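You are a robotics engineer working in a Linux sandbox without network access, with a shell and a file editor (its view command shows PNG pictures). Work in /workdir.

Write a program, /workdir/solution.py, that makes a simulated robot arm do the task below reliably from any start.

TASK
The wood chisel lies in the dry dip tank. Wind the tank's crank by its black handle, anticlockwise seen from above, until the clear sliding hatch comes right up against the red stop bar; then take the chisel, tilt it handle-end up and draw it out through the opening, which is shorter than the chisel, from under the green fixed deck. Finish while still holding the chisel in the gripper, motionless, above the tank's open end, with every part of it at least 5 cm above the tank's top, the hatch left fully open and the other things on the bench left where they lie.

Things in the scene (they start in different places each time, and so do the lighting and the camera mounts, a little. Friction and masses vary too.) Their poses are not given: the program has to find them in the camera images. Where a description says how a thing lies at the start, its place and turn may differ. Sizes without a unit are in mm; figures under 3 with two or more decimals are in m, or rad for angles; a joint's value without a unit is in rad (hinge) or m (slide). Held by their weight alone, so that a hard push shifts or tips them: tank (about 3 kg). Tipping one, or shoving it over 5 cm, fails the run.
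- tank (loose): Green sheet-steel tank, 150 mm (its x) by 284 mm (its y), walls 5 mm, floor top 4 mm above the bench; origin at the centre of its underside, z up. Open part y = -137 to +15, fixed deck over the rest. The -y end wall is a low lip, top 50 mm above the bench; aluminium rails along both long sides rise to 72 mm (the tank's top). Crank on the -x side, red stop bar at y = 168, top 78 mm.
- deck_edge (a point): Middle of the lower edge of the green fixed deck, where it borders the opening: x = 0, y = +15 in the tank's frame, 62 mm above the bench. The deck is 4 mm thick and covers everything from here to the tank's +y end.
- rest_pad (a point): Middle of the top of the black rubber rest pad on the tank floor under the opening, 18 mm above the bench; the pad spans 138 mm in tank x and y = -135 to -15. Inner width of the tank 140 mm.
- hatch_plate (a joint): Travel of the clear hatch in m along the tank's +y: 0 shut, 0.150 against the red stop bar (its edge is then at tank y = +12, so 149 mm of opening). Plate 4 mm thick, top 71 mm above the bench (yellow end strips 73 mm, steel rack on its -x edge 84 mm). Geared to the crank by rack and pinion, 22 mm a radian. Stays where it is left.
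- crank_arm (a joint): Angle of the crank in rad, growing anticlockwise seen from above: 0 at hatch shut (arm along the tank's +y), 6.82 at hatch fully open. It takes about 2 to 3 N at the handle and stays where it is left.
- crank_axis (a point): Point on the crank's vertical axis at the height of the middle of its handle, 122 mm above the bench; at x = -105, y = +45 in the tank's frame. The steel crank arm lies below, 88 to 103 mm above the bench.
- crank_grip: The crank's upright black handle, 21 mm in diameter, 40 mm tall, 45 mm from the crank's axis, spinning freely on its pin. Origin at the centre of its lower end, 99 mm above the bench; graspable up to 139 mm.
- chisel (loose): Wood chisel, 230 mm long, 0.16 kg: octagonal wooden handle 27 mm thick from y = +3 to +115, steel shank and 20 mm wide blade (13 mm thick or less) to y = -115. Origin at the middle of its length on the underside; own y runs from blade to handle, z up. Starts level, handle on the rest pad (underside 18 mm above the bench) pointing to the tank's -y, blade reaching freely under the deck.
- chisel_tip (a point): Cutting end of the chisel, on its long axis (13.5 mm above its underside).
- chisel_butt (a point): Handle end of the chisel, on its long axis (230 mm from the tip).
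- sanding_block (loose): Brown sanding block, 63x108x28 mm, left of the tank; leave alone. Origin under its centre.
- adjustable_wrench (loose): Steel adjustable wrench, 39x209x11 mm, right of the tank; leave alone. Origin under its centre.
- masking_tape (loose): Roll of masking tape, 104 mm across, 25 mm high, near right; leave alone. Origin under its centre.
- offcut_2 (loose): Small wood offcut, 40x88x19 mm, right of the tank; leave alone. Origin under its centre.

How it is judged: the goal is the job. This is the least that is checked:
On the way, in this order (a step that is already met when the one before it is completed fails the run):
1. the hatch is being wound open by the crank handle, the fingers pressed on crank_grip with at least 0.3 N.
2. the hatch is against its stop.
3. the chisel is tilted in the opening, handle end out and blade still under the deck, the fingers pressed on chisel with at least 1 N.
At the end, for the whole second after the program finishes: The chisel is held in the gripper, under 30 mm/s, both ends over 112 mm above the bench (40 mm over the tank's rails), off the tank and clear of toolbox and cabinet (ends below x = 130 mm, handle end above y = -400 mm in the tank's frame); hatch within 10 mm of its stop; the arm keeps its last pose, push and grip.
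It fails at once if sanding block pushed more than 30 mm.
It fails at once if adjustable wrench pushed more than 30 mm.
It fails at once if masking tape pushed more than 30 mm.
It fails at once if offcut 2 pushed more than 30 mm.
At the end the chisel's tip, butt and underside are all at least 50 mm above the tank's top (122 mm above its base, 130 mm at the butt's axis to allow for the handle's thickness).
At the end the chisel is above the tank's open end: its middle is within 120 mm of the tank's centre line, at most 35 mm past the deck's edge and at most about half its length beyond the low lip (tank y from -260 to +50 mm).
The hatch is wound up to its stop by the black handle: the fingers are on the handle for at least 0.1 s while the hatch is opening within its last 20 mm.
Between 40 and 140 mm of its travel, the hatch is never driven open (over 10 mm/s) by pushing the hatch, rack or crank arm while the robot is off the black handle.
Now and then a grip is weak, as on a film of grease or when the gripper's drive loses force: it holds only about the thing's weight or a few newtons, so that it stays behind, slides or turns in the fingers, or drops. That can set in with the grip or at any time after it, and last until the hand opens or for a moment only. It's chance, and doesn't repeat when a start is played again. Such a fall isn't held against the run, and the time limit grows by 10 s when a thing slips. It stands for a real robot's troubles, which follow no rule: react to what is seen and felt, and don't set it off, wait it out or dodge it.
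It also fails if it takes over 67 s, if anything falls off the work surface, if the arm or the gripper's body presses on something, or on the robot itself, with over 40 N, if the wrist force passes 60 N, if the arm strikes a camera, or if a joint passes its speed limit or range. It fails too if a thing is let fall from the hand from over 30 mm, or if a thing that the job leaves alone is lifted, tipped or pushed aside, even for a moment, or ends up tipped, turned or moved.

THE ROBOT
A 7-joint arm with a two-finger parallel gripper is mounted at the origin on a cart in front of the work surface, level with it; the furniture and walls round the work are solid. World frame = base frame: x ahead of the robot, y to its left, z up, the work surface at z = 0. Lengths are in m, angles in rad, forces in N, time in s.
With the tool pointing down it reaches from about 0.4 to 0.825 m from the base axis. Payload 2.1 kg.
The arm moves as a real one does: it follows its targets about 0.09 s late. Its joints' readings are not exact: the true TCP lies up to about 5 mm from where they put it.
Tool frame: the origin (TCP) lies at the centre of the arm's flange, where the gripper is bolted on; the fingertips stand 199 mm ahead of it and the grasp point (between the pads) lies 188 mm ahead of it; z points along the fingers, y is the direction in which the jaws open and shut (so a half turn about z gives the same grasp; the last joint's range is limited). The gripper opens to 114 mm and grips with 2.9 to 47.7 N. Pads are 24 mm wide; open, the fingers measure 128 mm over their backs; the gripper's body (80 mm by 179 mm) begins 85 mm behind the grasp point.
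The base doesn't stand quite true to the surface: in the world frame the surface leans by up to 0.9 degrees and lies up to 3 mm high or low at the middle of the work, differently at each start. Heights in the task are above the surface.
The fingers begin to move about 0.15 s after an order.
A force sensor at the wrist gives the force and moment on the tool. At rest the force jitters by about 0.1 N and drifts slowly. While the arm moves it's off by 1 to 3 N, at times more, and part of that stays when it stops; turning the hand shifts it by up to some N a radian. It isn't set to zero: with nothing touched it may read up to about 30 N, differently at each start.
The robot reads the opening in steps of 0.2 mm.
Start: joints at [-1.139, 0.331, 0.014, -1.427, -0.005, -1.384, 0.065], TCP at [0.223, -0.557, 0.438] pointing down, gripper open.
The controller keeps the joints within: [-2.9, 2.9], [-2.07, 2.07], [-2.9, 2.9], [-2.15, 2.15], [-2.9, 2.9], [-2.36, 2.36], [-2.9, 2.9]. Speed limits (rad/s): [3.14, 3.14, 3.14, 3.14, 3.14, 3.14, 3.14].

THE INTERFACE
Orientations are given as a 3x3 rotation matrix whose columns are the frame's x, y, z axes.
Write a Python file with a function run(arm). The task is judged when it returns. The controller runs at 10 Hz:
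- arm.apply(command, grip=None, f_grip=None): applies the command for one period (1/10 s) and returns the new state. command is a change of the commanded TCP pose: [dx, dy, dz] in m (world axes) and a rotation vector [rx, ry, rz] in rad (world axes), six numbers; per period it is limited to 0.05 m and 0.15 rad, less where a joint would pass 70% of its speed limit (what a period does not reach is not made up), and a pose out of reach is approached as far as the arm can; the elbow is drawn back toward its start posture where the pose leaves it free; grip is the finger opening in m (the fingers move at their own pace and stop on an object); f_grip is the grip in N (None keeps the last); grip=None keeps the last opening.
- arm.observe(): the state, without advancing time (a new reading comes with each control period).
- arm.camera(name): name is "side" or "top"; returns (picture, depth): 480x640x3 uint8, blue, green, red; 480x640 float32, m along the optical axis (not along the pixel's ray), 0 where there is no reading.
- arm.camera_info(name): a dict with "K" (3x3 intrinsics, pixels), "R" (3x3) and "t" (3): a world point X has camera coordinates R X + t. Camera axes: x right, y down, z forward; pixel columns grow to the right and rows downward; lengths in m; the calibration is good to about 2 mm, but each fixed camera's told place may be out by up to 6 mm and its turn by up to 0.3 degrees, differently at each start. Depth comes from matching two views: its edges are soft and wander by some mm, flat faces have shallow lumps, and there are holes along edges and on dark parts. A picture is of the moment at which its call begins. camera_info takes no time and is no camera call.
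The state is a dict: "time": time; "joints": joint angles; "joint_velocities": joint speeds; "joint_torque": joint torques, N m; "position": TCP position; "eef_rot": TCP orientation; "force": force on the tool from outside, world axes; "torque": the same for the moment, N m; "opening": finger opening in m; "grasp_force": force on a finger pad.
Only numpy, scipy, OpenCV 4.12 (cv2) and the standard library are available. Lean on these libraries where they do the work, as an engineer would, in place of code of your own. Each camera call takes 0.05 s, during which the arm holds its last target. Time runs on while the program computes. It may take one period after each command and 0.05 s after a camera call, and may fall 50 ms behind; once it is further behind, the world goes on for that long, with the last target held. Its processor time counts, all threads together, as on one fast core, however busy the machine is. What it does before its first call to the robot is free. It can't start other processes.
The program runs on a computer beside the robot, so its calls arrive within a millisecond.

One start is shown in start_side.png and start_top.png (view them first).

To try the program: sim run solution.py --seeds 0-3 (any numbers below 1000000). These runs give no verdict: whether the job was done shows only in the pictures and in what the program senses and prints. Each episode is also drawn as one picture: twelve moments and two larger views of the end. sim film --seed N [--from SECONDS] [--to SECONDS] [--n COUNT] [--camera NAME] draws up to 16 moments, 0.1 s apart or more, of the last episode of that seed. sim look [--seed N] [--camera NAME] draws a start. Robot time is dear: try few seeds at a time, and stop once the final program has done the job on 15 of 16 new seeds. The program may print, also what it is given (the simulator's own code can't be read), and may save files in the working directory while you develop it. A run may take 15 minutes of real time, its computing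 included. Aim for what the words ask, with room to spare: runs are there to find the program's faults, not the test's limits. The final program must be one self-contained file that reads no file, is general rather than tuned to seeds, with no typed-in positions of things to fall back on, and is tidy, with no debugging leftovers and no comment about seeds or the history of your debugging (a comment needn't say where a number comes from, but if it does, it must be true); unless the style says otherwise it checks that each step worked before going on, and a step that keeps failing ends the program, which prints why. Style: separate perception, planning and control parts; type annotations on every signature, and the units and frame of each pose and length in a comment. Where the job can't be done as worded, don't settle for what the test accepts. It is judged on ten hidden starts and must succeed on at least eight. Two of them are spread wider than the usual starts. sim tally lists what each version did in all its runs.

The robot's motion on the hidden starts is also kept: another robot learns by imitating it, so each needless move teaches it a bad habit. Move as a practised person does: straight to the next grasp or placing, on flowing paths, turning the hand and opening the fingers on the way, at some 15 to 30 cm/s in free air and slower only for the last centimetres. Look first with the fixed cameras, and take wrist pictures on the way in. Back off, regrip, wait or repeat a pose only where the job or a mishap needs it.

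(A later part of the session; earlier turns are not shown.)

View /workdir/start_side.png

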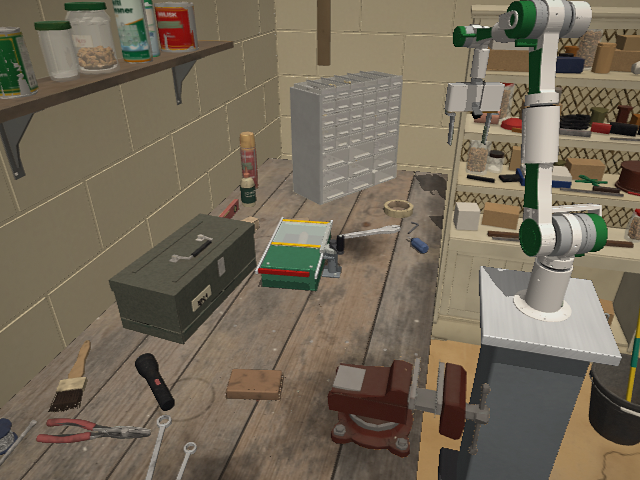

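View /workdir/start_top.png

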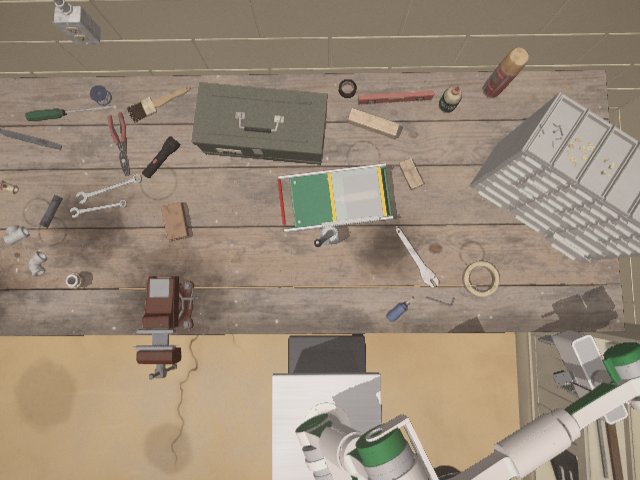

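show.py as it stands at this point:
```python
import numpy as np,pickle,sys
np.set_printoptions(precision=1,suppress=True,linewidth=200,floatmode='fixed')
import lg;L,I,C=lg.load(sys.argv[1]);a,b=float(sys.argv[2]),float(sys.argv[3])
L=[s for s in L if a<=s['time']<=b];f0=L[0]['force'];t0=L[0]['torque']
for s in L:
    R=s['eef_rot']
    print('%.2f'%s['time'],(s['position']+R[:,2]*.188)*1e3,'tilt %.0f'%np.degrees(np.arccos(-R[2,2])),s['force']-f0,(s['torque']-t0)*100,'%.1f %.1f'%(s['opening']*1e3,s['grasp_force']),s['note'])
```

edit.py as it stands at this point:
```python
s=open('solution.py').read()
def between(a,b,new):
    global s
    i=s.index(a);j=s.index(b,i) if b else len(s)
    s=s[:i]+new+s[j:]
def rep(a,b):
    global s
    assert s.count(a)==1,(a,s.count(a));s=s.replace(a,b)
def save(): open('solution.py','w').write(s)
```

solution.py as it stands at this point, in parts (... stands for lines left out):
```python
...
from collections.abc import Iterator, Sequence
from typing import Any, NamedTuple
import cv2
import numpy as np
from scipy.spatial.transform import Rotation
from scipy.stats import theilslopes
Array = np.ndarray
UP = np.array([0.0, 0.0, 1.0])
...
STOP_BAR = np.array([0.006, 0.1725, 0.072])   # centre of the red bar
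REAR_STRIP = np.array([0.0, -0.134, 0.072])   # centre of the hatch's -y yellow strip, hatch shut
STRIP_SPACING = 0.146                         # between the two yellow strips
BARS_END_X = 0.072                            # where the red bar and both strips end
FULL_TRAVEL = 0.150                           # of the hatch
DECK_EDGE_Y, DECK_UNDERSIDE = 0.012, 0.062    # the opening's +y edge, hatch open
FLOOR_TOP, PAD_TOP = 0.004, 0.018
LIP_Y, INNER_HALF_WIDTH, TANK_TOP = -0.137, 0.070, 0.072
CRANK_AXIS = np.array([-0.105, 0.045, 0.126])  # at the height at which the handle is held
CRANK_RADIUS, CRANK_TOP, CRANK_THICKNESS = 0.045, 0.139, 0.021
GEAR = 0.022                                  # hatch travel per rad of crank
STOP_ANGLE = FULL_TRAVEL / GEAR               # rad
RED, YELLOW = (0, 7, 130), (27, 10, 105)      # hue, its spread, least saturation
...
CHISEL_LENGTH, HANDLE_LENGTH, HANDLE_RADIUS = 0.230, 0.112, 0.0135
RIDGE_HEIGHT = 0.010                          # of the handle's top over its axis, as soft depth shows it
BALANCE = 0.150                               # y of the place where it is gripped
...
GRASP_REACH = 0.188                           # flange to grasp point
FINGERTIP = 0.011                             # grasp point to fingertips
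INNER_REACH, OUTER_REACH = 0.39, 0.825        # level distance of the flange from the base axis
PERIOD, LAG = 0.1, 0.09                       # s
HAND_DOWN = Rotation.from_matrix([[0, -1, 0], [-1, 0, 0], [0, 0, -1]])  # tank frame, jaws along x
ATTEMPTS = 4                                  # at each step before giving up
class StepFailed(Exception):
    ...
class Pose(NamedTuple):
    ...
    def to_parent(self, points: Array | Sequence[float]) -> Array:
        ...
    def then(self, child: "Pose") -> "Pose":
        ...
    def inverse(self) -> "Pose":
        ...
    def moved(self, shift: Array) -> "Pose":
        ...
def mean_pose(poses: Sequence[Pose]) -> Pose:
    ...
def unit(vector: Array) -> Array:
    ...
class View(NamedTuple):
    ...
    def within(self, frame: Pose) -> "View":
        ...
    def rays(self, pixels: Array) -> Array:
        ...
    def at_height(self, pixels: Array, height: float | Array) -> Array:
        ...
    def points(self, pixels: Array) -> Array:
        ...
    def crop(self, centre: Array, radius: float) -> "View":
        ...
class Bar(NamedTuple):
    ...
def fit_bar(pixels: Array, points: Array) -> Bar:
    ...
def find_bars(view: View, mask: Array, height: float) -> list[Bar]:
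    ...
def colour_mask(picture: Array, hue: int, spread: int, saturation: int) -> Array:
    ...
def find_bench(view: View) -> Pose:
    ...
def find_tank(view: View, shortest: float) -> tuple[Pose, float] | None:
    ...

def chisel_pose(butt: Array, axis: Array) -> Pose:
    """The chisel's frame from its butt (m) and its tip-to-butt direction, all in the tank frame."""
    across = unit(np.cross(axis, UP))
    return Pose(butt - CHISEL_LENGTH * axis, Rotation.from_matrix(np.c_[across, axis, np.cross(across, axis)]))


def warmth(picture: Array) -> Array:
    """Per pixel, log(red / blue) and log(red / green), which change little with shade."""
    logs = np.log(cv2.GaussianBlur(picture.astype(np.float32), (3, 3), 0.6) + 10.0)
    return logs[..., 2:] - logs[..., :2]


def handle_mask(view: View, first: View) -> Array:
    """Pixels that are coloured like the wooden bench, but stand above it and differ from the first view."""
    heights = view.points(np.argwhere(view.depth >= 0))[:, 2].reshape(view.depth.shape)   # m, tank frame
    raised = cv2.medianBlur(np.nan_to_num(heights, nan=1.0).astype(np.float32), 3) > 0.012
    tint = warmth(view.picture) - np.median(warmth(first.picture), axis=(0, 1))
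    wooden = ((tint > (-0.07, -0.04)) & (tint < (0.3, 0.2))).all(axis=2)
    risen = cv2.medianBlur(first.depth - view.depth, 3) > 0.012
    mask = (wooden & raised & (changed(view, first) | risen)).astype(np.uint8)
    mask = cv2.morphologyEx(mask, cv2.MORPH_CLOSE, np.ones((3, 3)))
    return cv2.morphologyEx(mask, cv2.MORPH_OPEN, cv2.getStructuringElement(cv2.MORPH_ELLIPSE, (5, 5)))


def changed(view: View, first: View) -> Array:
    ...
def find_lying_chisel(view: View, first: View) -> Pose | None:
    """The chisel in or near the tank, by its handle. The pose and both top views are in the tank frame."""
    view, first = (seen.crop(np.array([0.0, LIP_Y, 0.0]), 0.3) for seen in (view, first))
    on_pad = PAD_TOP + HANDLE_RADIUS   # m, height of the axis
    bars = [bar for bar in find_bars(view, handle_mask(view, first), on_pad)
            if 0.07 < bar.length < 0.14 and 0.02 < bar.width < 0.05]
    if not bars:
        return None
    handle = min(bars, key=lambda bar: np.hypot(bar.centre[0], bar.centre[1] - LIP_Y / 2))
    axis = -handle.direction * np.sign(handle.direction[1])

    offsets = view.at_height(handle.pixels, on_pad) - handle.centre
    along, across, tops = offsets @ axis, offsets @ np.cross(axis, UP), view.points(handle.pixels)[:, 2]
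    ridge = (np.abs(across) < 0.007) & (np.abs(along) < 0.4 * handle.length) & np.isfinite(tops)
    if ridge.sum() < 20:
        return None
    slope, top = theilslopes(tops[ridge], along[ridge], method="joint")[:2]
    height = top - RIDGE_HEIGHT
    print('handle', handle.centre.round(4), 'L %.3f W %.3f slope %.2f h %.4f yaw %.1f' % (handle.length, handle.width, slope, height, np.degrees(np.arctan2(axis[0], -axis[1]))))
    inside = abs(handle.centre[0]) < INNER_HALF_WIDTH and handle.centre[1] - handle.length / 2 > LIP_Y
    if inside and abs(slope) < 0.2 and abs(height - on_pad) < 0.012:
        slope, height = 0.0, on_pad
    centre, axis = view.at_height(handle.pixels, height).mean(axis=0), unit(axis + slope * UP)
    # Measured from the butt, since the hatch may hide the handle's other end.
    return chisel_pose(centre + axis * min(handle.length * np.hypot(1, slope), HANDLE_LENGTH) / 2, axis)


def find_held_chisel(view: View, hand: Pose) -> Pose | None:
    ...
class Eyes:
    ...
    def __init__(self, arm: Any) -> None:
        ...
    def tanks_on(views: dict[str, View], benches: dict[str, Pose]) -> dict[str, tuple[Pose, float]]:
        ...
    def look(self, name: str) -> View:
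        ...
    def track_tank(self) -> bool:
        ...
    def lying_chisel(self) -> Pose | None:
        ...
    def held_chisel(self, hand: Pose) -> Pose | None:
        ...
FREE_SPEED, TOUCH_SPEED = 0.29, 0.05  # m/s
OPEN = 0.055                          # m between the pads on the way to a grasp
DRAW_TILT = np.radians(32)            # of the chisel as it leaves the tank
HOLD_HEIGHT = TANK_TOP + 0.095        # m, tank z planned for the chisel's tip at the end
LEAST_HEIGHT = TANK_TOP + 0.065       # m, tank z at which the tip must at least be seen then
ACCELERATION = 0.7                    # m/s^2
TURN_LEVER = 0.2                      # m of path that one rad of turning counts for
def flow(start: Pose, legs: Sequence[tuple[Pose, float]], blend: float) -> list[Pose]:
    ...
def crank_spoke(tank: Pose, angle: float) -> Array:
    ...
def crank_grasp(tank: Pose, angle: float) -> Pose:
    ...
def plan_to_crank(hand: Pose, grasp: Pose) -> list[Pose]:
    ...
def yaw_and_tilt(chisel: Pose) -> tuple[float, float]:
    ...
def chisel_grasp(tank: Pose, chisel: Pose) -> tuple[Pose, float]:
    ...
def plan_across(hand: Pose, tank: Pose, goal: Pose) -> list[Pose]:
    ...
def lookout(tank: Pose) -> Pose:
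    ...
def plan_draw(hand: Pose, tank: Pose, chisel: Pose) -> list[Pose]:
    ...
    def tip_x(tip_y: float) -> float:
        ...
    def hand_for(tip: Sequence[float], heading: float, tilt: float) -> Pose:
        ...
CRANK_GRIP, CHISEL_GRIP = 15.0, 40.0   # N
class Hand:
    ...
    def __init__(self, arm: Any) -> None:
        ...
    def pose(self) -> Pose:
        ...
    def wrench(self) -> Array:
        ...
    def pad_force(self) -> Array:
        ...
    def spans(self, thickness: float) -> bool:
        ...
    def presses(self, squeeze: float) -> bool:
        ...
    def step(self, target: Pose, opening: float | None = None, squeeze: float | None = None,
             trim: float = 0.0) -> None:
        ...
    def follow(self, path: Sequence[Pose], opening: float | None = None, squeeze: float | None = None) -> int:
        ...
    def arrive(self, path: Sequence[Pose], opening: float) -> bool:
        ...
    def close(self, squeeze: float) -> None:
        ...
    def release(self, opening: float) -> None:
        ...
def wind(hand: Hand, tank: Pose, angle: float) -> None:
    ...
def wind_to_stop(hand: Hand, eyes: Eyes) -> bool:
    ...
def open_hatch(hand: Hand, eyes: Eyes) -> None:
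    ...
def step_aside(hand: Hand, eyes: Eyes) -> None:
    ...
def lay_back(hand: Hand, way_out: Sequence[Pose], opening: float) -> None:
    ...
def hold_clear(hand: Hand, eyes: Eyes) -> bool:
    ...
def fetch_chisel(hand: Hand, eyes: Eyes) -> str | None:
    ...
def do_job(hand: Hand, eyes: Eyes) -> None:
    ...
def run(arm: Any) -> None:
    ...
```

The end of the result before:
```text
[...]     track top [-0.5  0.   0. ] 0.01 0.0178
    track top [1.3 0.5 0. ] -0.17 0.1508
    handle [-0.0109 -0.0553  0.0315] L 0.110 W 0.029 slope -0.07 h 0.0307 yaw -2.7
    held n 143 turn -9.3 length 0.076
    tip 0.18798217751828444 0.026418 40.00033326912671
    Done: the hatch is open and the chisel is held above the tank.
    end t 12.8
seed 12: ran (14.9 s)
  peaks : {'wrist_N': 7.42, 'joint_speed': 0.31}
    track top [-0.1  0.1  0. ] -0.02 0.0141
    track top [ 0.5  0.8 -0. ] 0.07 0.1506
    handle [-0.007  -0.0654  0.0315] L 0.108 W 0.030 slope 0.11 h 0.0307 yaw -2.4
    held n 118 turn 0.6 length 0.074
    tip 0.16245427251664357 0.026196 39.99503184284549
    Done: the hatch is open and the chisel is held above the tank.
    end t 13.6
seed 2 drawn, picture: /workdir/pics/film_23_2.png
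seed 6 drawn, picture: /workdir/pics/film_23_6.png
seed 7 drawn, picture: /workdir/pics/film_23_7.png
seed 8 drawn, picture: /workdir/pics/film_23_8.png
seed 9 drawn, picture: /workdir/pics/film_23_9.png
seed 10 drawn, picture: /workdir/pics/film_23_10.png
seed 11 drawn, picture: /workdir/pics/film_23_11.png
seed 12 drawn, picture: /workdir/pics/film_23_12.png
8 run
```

```bash
cd /workdir; cat > rp.py <<'E'
import numpy as np,cv2,lg,sys
import solution as S
class A:
    def __init__(s,n):s.L,s.I,s.C=lg.load(n);s.cur={s.I[0][1]:s.I[0][2],s.I[1][1]:s.I[1][2]}
    def camera(s,n):return s.cur[n]
    def camera_info(s,n):return s.C[n]
E
cat > a5.py <<'E'
from rp import *
np.set_printoptions(precision=2,suppress=True)
out=[]
for n in sys.argv[1:]:
    a=A(n);e=S.Eyes(a);a.cur['top']=[i for i in a.I if i[1]=='top'][3][2]
    v=e.look('top');f=e.first_view._replace(camera=v.camera)
    v,f=(x.crop(np.array([0,S.LIP_Y,0]),.3) for x in(v,f));m=S.handle_mask(v,f)
    P=v.at_height(np.argwhere(v.depth>=0),.03).reshape(v.picture.shape);w=S.warmth(v.picture)
    r=(abs(P[...,0])<.055)&(abs(P[...,1]+.07)<.04);g=v.picture[...,2];th=(g[r].min()*1.+g[r].max())/2
    print(n,'bench',np.median(S.warmth(f.picture),axis=(0,1)),np.median(f.picture,axis=(0,1)),'pad',np.median(w[r&(g<th)],0),np.median(v.picture[r&(g<th)],0),'handle',np.median(w[r&(g>th)],0),np.median(v.picture[r&(g>th)],0))
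    out.append(np.vstack([cv2.resize(x,(400,400),interpolation=0) for x in(v.picture,np.dstack([m*255]*3))]))
cv2.imwrite('pics/e.png',np.hstack(out[:4]))
E
python3 a5.py n6 n10 n5 n8 n1 n2 n3 n4 n7 n9 n11 n12; python3 show.py n9 3.2 5.5
```

View /workdir/pics/e.png

```text
n6 bench [0.19 0.1 ] [131. 146. 162.] pad [0.12 0.07] [60. 64. 69.] handle [0.29 0.14] [114. 134. 157.]
n10 bench [0.25 0.12] [133. 153. 174.] pad [0.17 0.09] [59. 65. 72.] handle [0.34 0.16] [114. 138. 165.]
n5 bench [0.25 0.12] [140. 164. 185.] pad [0.16 0.12] [43. 46. 53.] handle [0.37 0.18] [117. 145. 175.]
n8 bench [0.28 0.13] [133. 160. 182.] pad [0.17 0.09] [47. 52. 58.] handle [0.4  0.18] [117. 148. 179.]
n1 bench [0.27 0.12] [120. 145. 163.] pad [0.17 0.09] [45. 49. 55.] handle [0.38 0.17] [107.  134.5 162. ]
n2 bench [0.23 0.11] [131. 151. 170.] pad [0.11 0.08] [45. 47. 51.] handle [0.34 0.16] [114. 138. 164.]
n3 bench [0.19 0.1 ] [133. 149. 165.] pad [0.06 0.03] [53. 54. 56.] handle [0.3  0.15] [117.  138.  163.5]
n4 bench [0.21 0.1 ] [145. 166. 183.] pad [0.1  0.06] [47. 49. 52.] handle [0.33 0.15] [123. 150. 176.]
n7 bench [0.21 0.1 ] [125. 141. 159.] pad [0.1  0.06] [39. 42. 44.] handle [0.33 0.16] [109. 130. 156.]
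n9 bench [0.23 0.11] [136. 157. 174.] pad [0.11 0.08] [49. 51. 56.] handle [0.33 0.16] [115.  139.5 165.5]
n11 bench [0.22 0.11] [130. 147. 167.] pad [0.07 0.06] [45. 46. 49.] handle [0.33 0.16] [109. 132. 156.]
n12 bench [0.19 0.1 ] [137. 157. 172.] pad [0.07 0.05] [44. 46. 48.] handle [0.3  0.15] [119. 142. 166.]
3.20 [527.1 115.7 168.0] tilt 0 [0.0 0.0 0.0] [0.0 0.0 0.0] 55.1 0.0 
3.30 [529.4 116.6 153.6] tilt 0 [-0.3 -0.1 -0.5] [-0.2  0.5  0.7] 55.1 0.0 
3.40 [528.9 113.8 141.1] tilt 0 [-0.5 -0.6 -1.1] [ 0.1 -0.6 -0.9] 55.1 0.0 
3.50 [527.4 110.2 133.0] tilt 1 [-0.8 -1.0 -0.5] [-6.2 -1.6 -2.1] 55.1 0.0 
3.60 [527.5 112.6 126.9] tilt 1 [-0.8  0.0 -0.5] [ 0.3 -0.7  0.7] 55.1 0.0 
3.70 [527.3 114.5 124.1] tilt 1 [-0.9 -0.7 -0.9] [-1.1 -0.0  0.2] 55.1 0.0 
3.80 [526.7 115.2 123.3] tilt 1 [-0.5 -0.5 -1.2] [-1.4 -0.3 -0.5] 52.2 0.0 
3.90 [525.7 115.5 122.5] tilt 1 [-0.0 -0.3 -0.5] [-6.4 21.5 -1.1] 40.4 1.1 
4.00 [522.8 114.7 122.2] tilt 1 [-6.5 -1.0  4.0] [-41.2 134.8  -6.9] 27.1 3.0 
4.10 [522.2 114.8 122.2] tilt 1 [-5.8 -1.0  2.2] [-21.9 122.5  -3.9] 20.2 15.0 
4.25 [522.7 115.2 122.2] tilt 1 [-5.3 -0.7  3.8] [-17.7 117.8  -3.2] 20.2 15.0 a 0.06 drag -6.3 rad 0.6 z 4.4 give 0.3 c [-9.8 -4.3 -0.8] 
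4.35 [522.4 115.1 122.2] tilt 0 [-0.1 -0.0  0.1] [-11.1  14.0   0.2] 20.2 15.0 a 0.16 drag -0.9 rad -0.3 z 0.7 give 0.0 c [-9.8 -4.3 -0.9] 
4.45 [520.4 114.6 122.2] tilt 0 [ 2.4  0.7 -1.1] [ -0.6 -16.8   0.6] 20.2 15.0 a 0.31 drag 0.8 rad -0.4 z -0.6 give -0.1 c [-9.8 -4.3 -1.1] 
4.55 [512.7 111.7 122.3] tilt 0 [ 2.0 -0.1 -0.6] [-10.0 -19.2   1.0] 20.2 15.0 a 0.51 drag 0.6 rad -1.0 z -0.1 give -0.5 c [-9.7 -4.4 -1.2] 
4.65 [504.6 106.7 122.4] tilt 0 [ 1.7  0.4 -1.6] [ -1.7 -18.3   1.3] 20.2 15.0 a 0.73 drag 0.6 rad -0.7 z -1.1 give -0.7 c [-9.7 -4.5 -1.4] 
4.75 [497.4  99.6 122.5] tilt 0 [-0.1  1.6 -0.3] [34.4 14.7  1.3] 20.2 15.0 a 0.95 drag 1.1 rad 1.7 z 0.2 give 0.3 c [-9.8 -4.4 -1.6] 
4.85 [492.0  91.1 122.6] tilt 0 [-0.7  2.6 -0.1] [43.1 21.1  1.3] 20.2 15.0 a 1.17 drag 1.7 rad 1.9 z 0.4 give 1.1 c [-10.   -4.3  -1.7] 
4.95 [488.2  80.2 122.6] tilt 1 [-0.9  2.0  0.5] [37.4 16.1  0.8] 20.2 15.0 a 1.39 drag 1.8 rad 1.2 z 1.0 give 1.3 c [-10.1  -4.3  -1.8] 
5.05 [487.4  69.0 122.7] tilt 1 [-0.8  1.7  0.2] [35.2 19.9  0.4] 20.2 15.0 a 1.61 drag 1.9 rad 1.0 z 0.7 give 1.3 c [-10.2  -4.3  -1.9] 
5.15 [489.3  58.3 122.7] tilt 0 [-0.8  1.8  1.8] [37.9 13.7  2.0] 20.2 15.0 a 1.83 drag 2.2 rad 0.2 z 2.3 give 1.0 c [-10.2  -4.3  -2. ] 
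5.25 [493.5  48.9 122.7] tilt 0 [-0.3  1.9  1.6] [43.2 16.0  1.2] 20.2 15.0 a 2.05 drag 2.4 rad -0.3 z 2.1 give 0.6 c [-10.2  -4.3  -2. ] 
5.35 [499.4  40.9 122.7] tilt 0 [-0.2  2.9  1.6] [50.2 16.0  1.6] 20.2 15.0 a 2.27 drag 2.6 rad -1.1 z 2.2 give -0.1 c [-10.1  -4.2  -2. ] 
5.45 [507.1  34.5 122.6] tilt 1 [-1.1  2.5  3.5] [41.2 35.9 -0.2] 20.2 15.0 a 2.49 drag 2.8 rad -0.6 z 4.0 give -0.4 c [-10.1  -4.2  -2. ]
```

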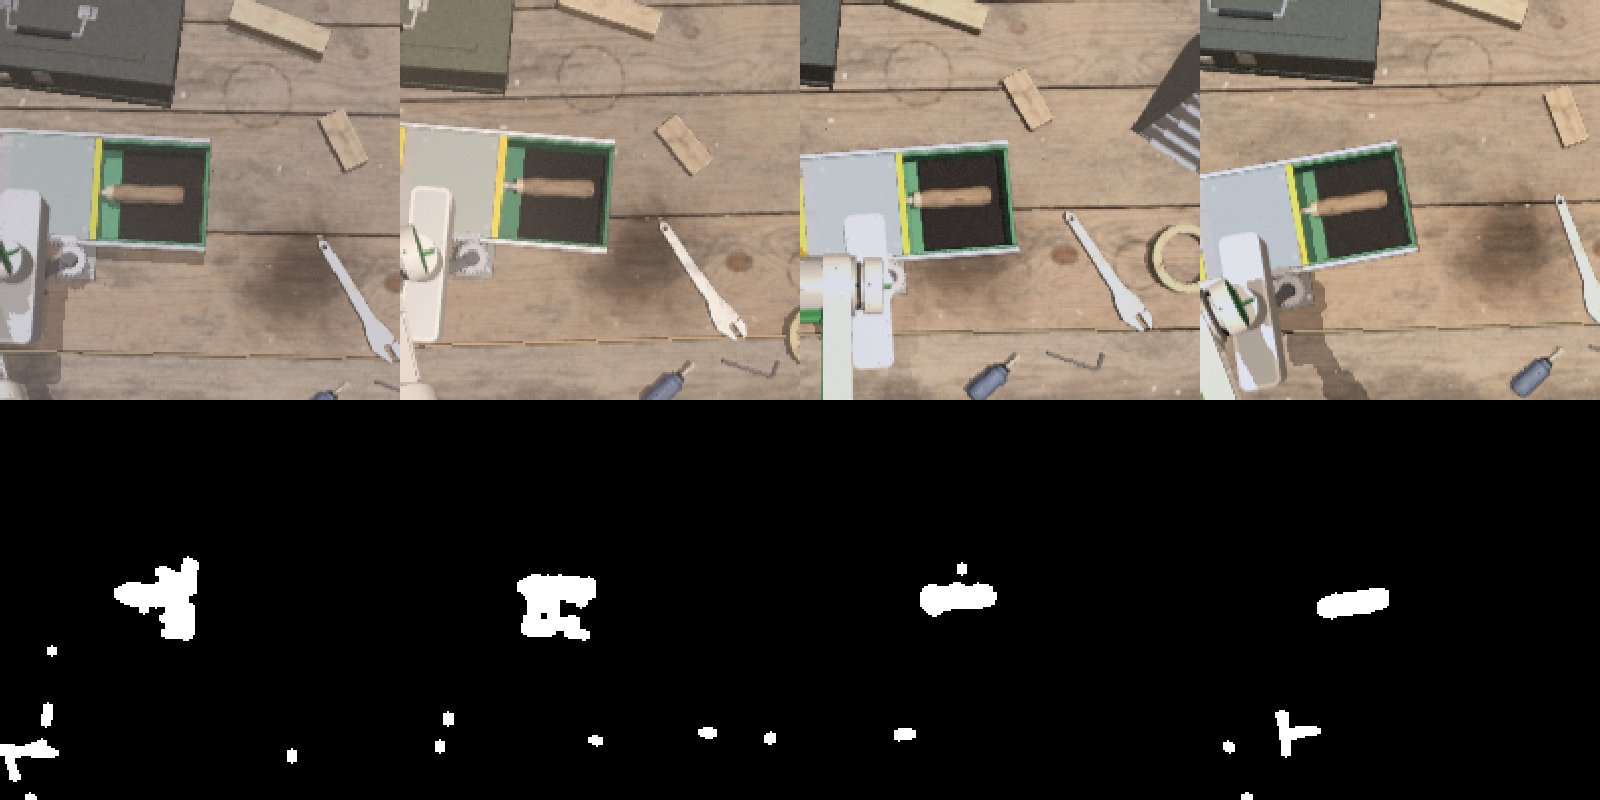

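```bash
cd /workdir; cat > e3.py <<'E'
from edit import *
between("def warmth(","def handle_mask(",'''def warmth(picture: Array) -> Array:
    """Per pixel: log(red / blue) and log(red / green), which change little with shade, and red - blue."""
    blue, green, red = cv2.split(cv2.GaussianBlur(picture.astype(np.float32), (3, 3), 0.6) + 10.0)
    return np.dstack([np.log(red / blue), np.log(red / green), red - blue])


''')
between("    tint = warmth(view.picture)","    risen =",'''    colour, bench = warmth(view.picture), np.median(warmth(first.picture), axis=(0, 1))
    tint = (colour - bench)[..., :2]
    wooden = ((tint > (0.0, -0.02)) & (tint < (0.35, 0.2))).all(axis=2) & (colour[..., 2] > 0.5 * bench[2])
''')
rep("""            if 0.07 < bar.length < 0.14 and 0.02 < bar.width < 0.05]""","""            if 0.075 < bar.length < 0.14 and 0.02 < bar.width < 0.045
            and abs(bar.centre[0]) < 0.2 and bar.centre[1] < DECK_EDGE_Y]""")
rep("    inside = abs(handle","    if abs(slope) > 0.8 or not 0.0 < height < TANK_TOP + 0.04:\n        return None\n    inside = abs(handle")
save()
E
python3 e3.py
cat > a5.py <<'E'
from rp import *
np.set_printoptions(precision=3,suppress=True)
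out=[]
for n in sys.argv[1:]:
    a=A(n);e=S.Eyes(a);an=e.travel/.022
    v=e.look('top');g=cv2.cvtColor(v.picture,6).astype('f4')
    c=np.array([-.105-.045*np.sin(an),.045+.045*np.cos(an),.14])
    X,Y=np.meshgrid(np.arange(-8,8,.25)/1e3,np.arange(-8,8,.25)/1e3);P=c+np.stack([X,Y,0*X],-1)
    sc=v_=None
    def smp(im,P):
        q=(P-v.camera.p)@(v.camera.r.as_matrix()@v.matrix.T);return cv2.remap(im,(q[...,:2]/q[...,2:]).astype('f4'),None,1)
    sc=smp(cv2.GaussianBlur(g,(0,0),.8),P)-np.mean([smp(g,P+[.008*np.cos(u),.008*np.sin(u),0]) for u in np.arange(0,6.28,.3)],0)
    own={k:S.Pose(np.array(a.C[k]['t']),S.Rotation.from_matrix(a.C[k]['R'])).inverse().then(e.cameras[k].inverse()) for k in e.cameras}
    print(n,e.tank.p,'yaw %.1f'%np.degrees(e.tank.r.as_rotvec()[2]),'pin',((P.reshape(-1,3)[sc.argmax()]-c)*1e3)[:2],[((o.p-e.tank.p)*1e3).round(0).tolist() for o in own.values()],'%.1f'%np.degrees((own['side'].r*e.tank.r.inv()).as_rotvec()[2]),[l['note'] for l in a.L if l['note']][-1])
    a.cur['top']=[i for i in a.I if i[1]=='top'][3][2];e.track_tank();e.lying_chisel()
    v=e.look('top');f=e.first_view._replace(camera=v.camera)
    v,f=(x.crop(np.array([0,S.LIP_Y,0]),.3) for x in(v,f));m=S.handle_mask(v,f)
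    im=cv2.resize(v.picture,(400,400),interpolation=0);cv2.drawContours(im,cv2.findContours(cv2.resize(m,(400,400),interpolation=0),0,1)[0],-1,(255,0,255));out.append(im)
while len(out)%4:out.append(out[0]*0)
cv2.imwrite('pics/e.png',np.vstack([np.hstack(out[i:i+4]) for i in range(0,len(out),4)]))
E
python3 a5.py n{1..12} | grep -v ^track
```

View /workdir/pics/e.png

```text
n1 [ 0.568  0.137 -0.001] yaw -6.5 pin [-2.25 -2.  ] [[-0.0, 6.0, -6.0], [2.0, -7.0, -2.0]] -0.5 a 7.02 drag 3.3 rad -0.7 z -1.0 give -1.2 c [-4.3 -2.4 -1.8] 
handle [-0.011 -0.061  0.032] L 0.105 W 0.028 slope -0.12 h 0.0286 yaw 3.0
n2 [0.597 0.083 0.001] yaw 11.1 pin [0.25 0.5 ] [[-1.0, -8.0, 8.0], [4.0, -3.0, -8.0]] 0.4 a 6.94 drag 3.8 rad -0.6 z 2.8 give -0.8 c [-9.4 -6.  -2. ] 
handle [ 0.005 -0.062  0.032] L 0.107 W 0.028 slope -0.02 h 0.0336 yaw -0.2
n3 [0.553 0.098 0.   ] yaw 4.6 pin [1.75 0.5 ] [[-1.0, -2.0, 0.0], [-1.0, 6.0, 4.0]] -0.3 a 6.91 drag 4.0 rad -0.8 z -2.3 give -1.4 c [-5.2 -3.3 -1.3] 
handle [ 0.005 -0.058  0.032] L 0.104 W 0.027 slope 0.13 h 0.0300 yaw 2.0
n4 [ 0.589  0.019 -0.001] yaw 7.4 pin [-0.5   0.75] [[-3.0, -0.0, -1.0], [5.0, -3.0, -3.0]] 0.5 a 6.94 drag 4.3 rad -0.9 z -2.4 give -1.4 c [-2.2 -1.4 -1.3] 
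handle [-0.011 -0.063  0.032] L 0.101 W 0.028 slope 0.08 h 0.0283 yaw -2.3
n5 [ 0.591 -0.103 -0.002] yaw 2.6 pin [ 0.25 -0.25] [[-1.0, -1.0, -5.0], [0.0, 5.0, 2.0]] 0.4 a 6.92 drag 3.9 rad -0.2 z -0.4 give -0.8 c [-3.8 -0.3 -1. ] 
handle [ 0.008 -0.067  0.032] L 0.101 W 0.028 slope -0.03 h 0.0297 yaw -0.8
n6 [0.641 0.095 0.001] yaw -2.3 pin [0.75 1.  ] [[-1.0, -1.0, 1.0], [-2.0, 7.0, 5.0]] 0.1 a 6.92 drag 3.9 rad -1.3 z 2.0 give -1.9 c [-7.7 -2.9 -1.9] 
handle [ 0.001 -0.06   0.032] L 0.098 W 0.029 slope 0.00 h 0.0274 yaw 1.8
n7 [0.586 0.11  0.002] yaw 3.4 pin [2.5  1.25] [[-0.0, -2.0, 4.0], [-2.0, 4.0, 2.0]] 0.2 a 6.93 drag 2.7 rad -0.9 z 3.9 give -1.3 c [-5.8  0.6 -1.5] 
handle [-0.011 -0.069  0.032] L 0.103 W 0.028 slope 0.05 h 0.0277 yaw -0.7
n8 [0.575 0.101 0.001] yaw 8.2 pin [-0.75  0.75] [[-1.0, 4.0, 2.0], [-1.0, 2.0, 5.0]] 0.2 a 6.93 drag 3.0 rad -0.5 z 1.7 give -1.2 c [-4.7 -1.1 -1.5] 
handle [ 0.007 -0.064  0.032] L 0.102 W 0.028 slope -0.05 h 0.0292 yaw -1.1
n9 [ 0.653  0.054 -0.004] yaw 13.8 pin [1.   0.75] [[4.0, -7.0, -2.0], [3.0, -9.0, -12.0]] 0.7 a 6.92 drag 3.0 rad -0.5 z 2.6 give -1.1 c [-11.2  -4.3  -1.5] 
handle [ 0.012 -0.059  0.032] L 0.100 W 0.028 slope -0.04 h 0.0306 yaw 2.0
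n10 [ 0.626  0.01  -0.001] yaw -6.6 pin [-1.  -0.5] [[1.0, -3.0, -4.0], [0.0, 2.0, -1.0]] 0.4 a 6.88 drag 2.6 rad -0.8 z 2.2 give -1.4 c [-4.5  1.8 -1.5] 
handle [ 0.011 -0.067  0.032] L 0.105 W 0.029 slope 0.08 h 0.0282 yaw 3.3
n11 [ 0.61  -0.023  0.   ] yaw -13.4 pin [1.5  0.75] [[-10.0, -2.0, -0.0], [8.0, 5.0, 2.0]] 0.3 a 6.91 drag 2.4 rad -1.2 z 2.3 give -1.7 c [-4.5 -1.4 -1.6] 
handle [-0.012 -0.055  0.032] L 0.106 W 0.027 slope -0.07 h 0.0310 yaw -2.5
n12 [ 0.492  0.184 -0.001] yaw -9.4 pin [3.25 2.75] [[-1.0, -1.0, 4.0], [0.0, 0.0, 1.0]] 0.0 a 6.96 drag 4.7 rad -0.9 z 0.3 give -0.9 c [-3.  -2.3 -1.7] 
handle [-0.007 -0.065  0.032] L 0.104 W 0.027 slope 0.12 h 0.0309 yaw -2.4
```

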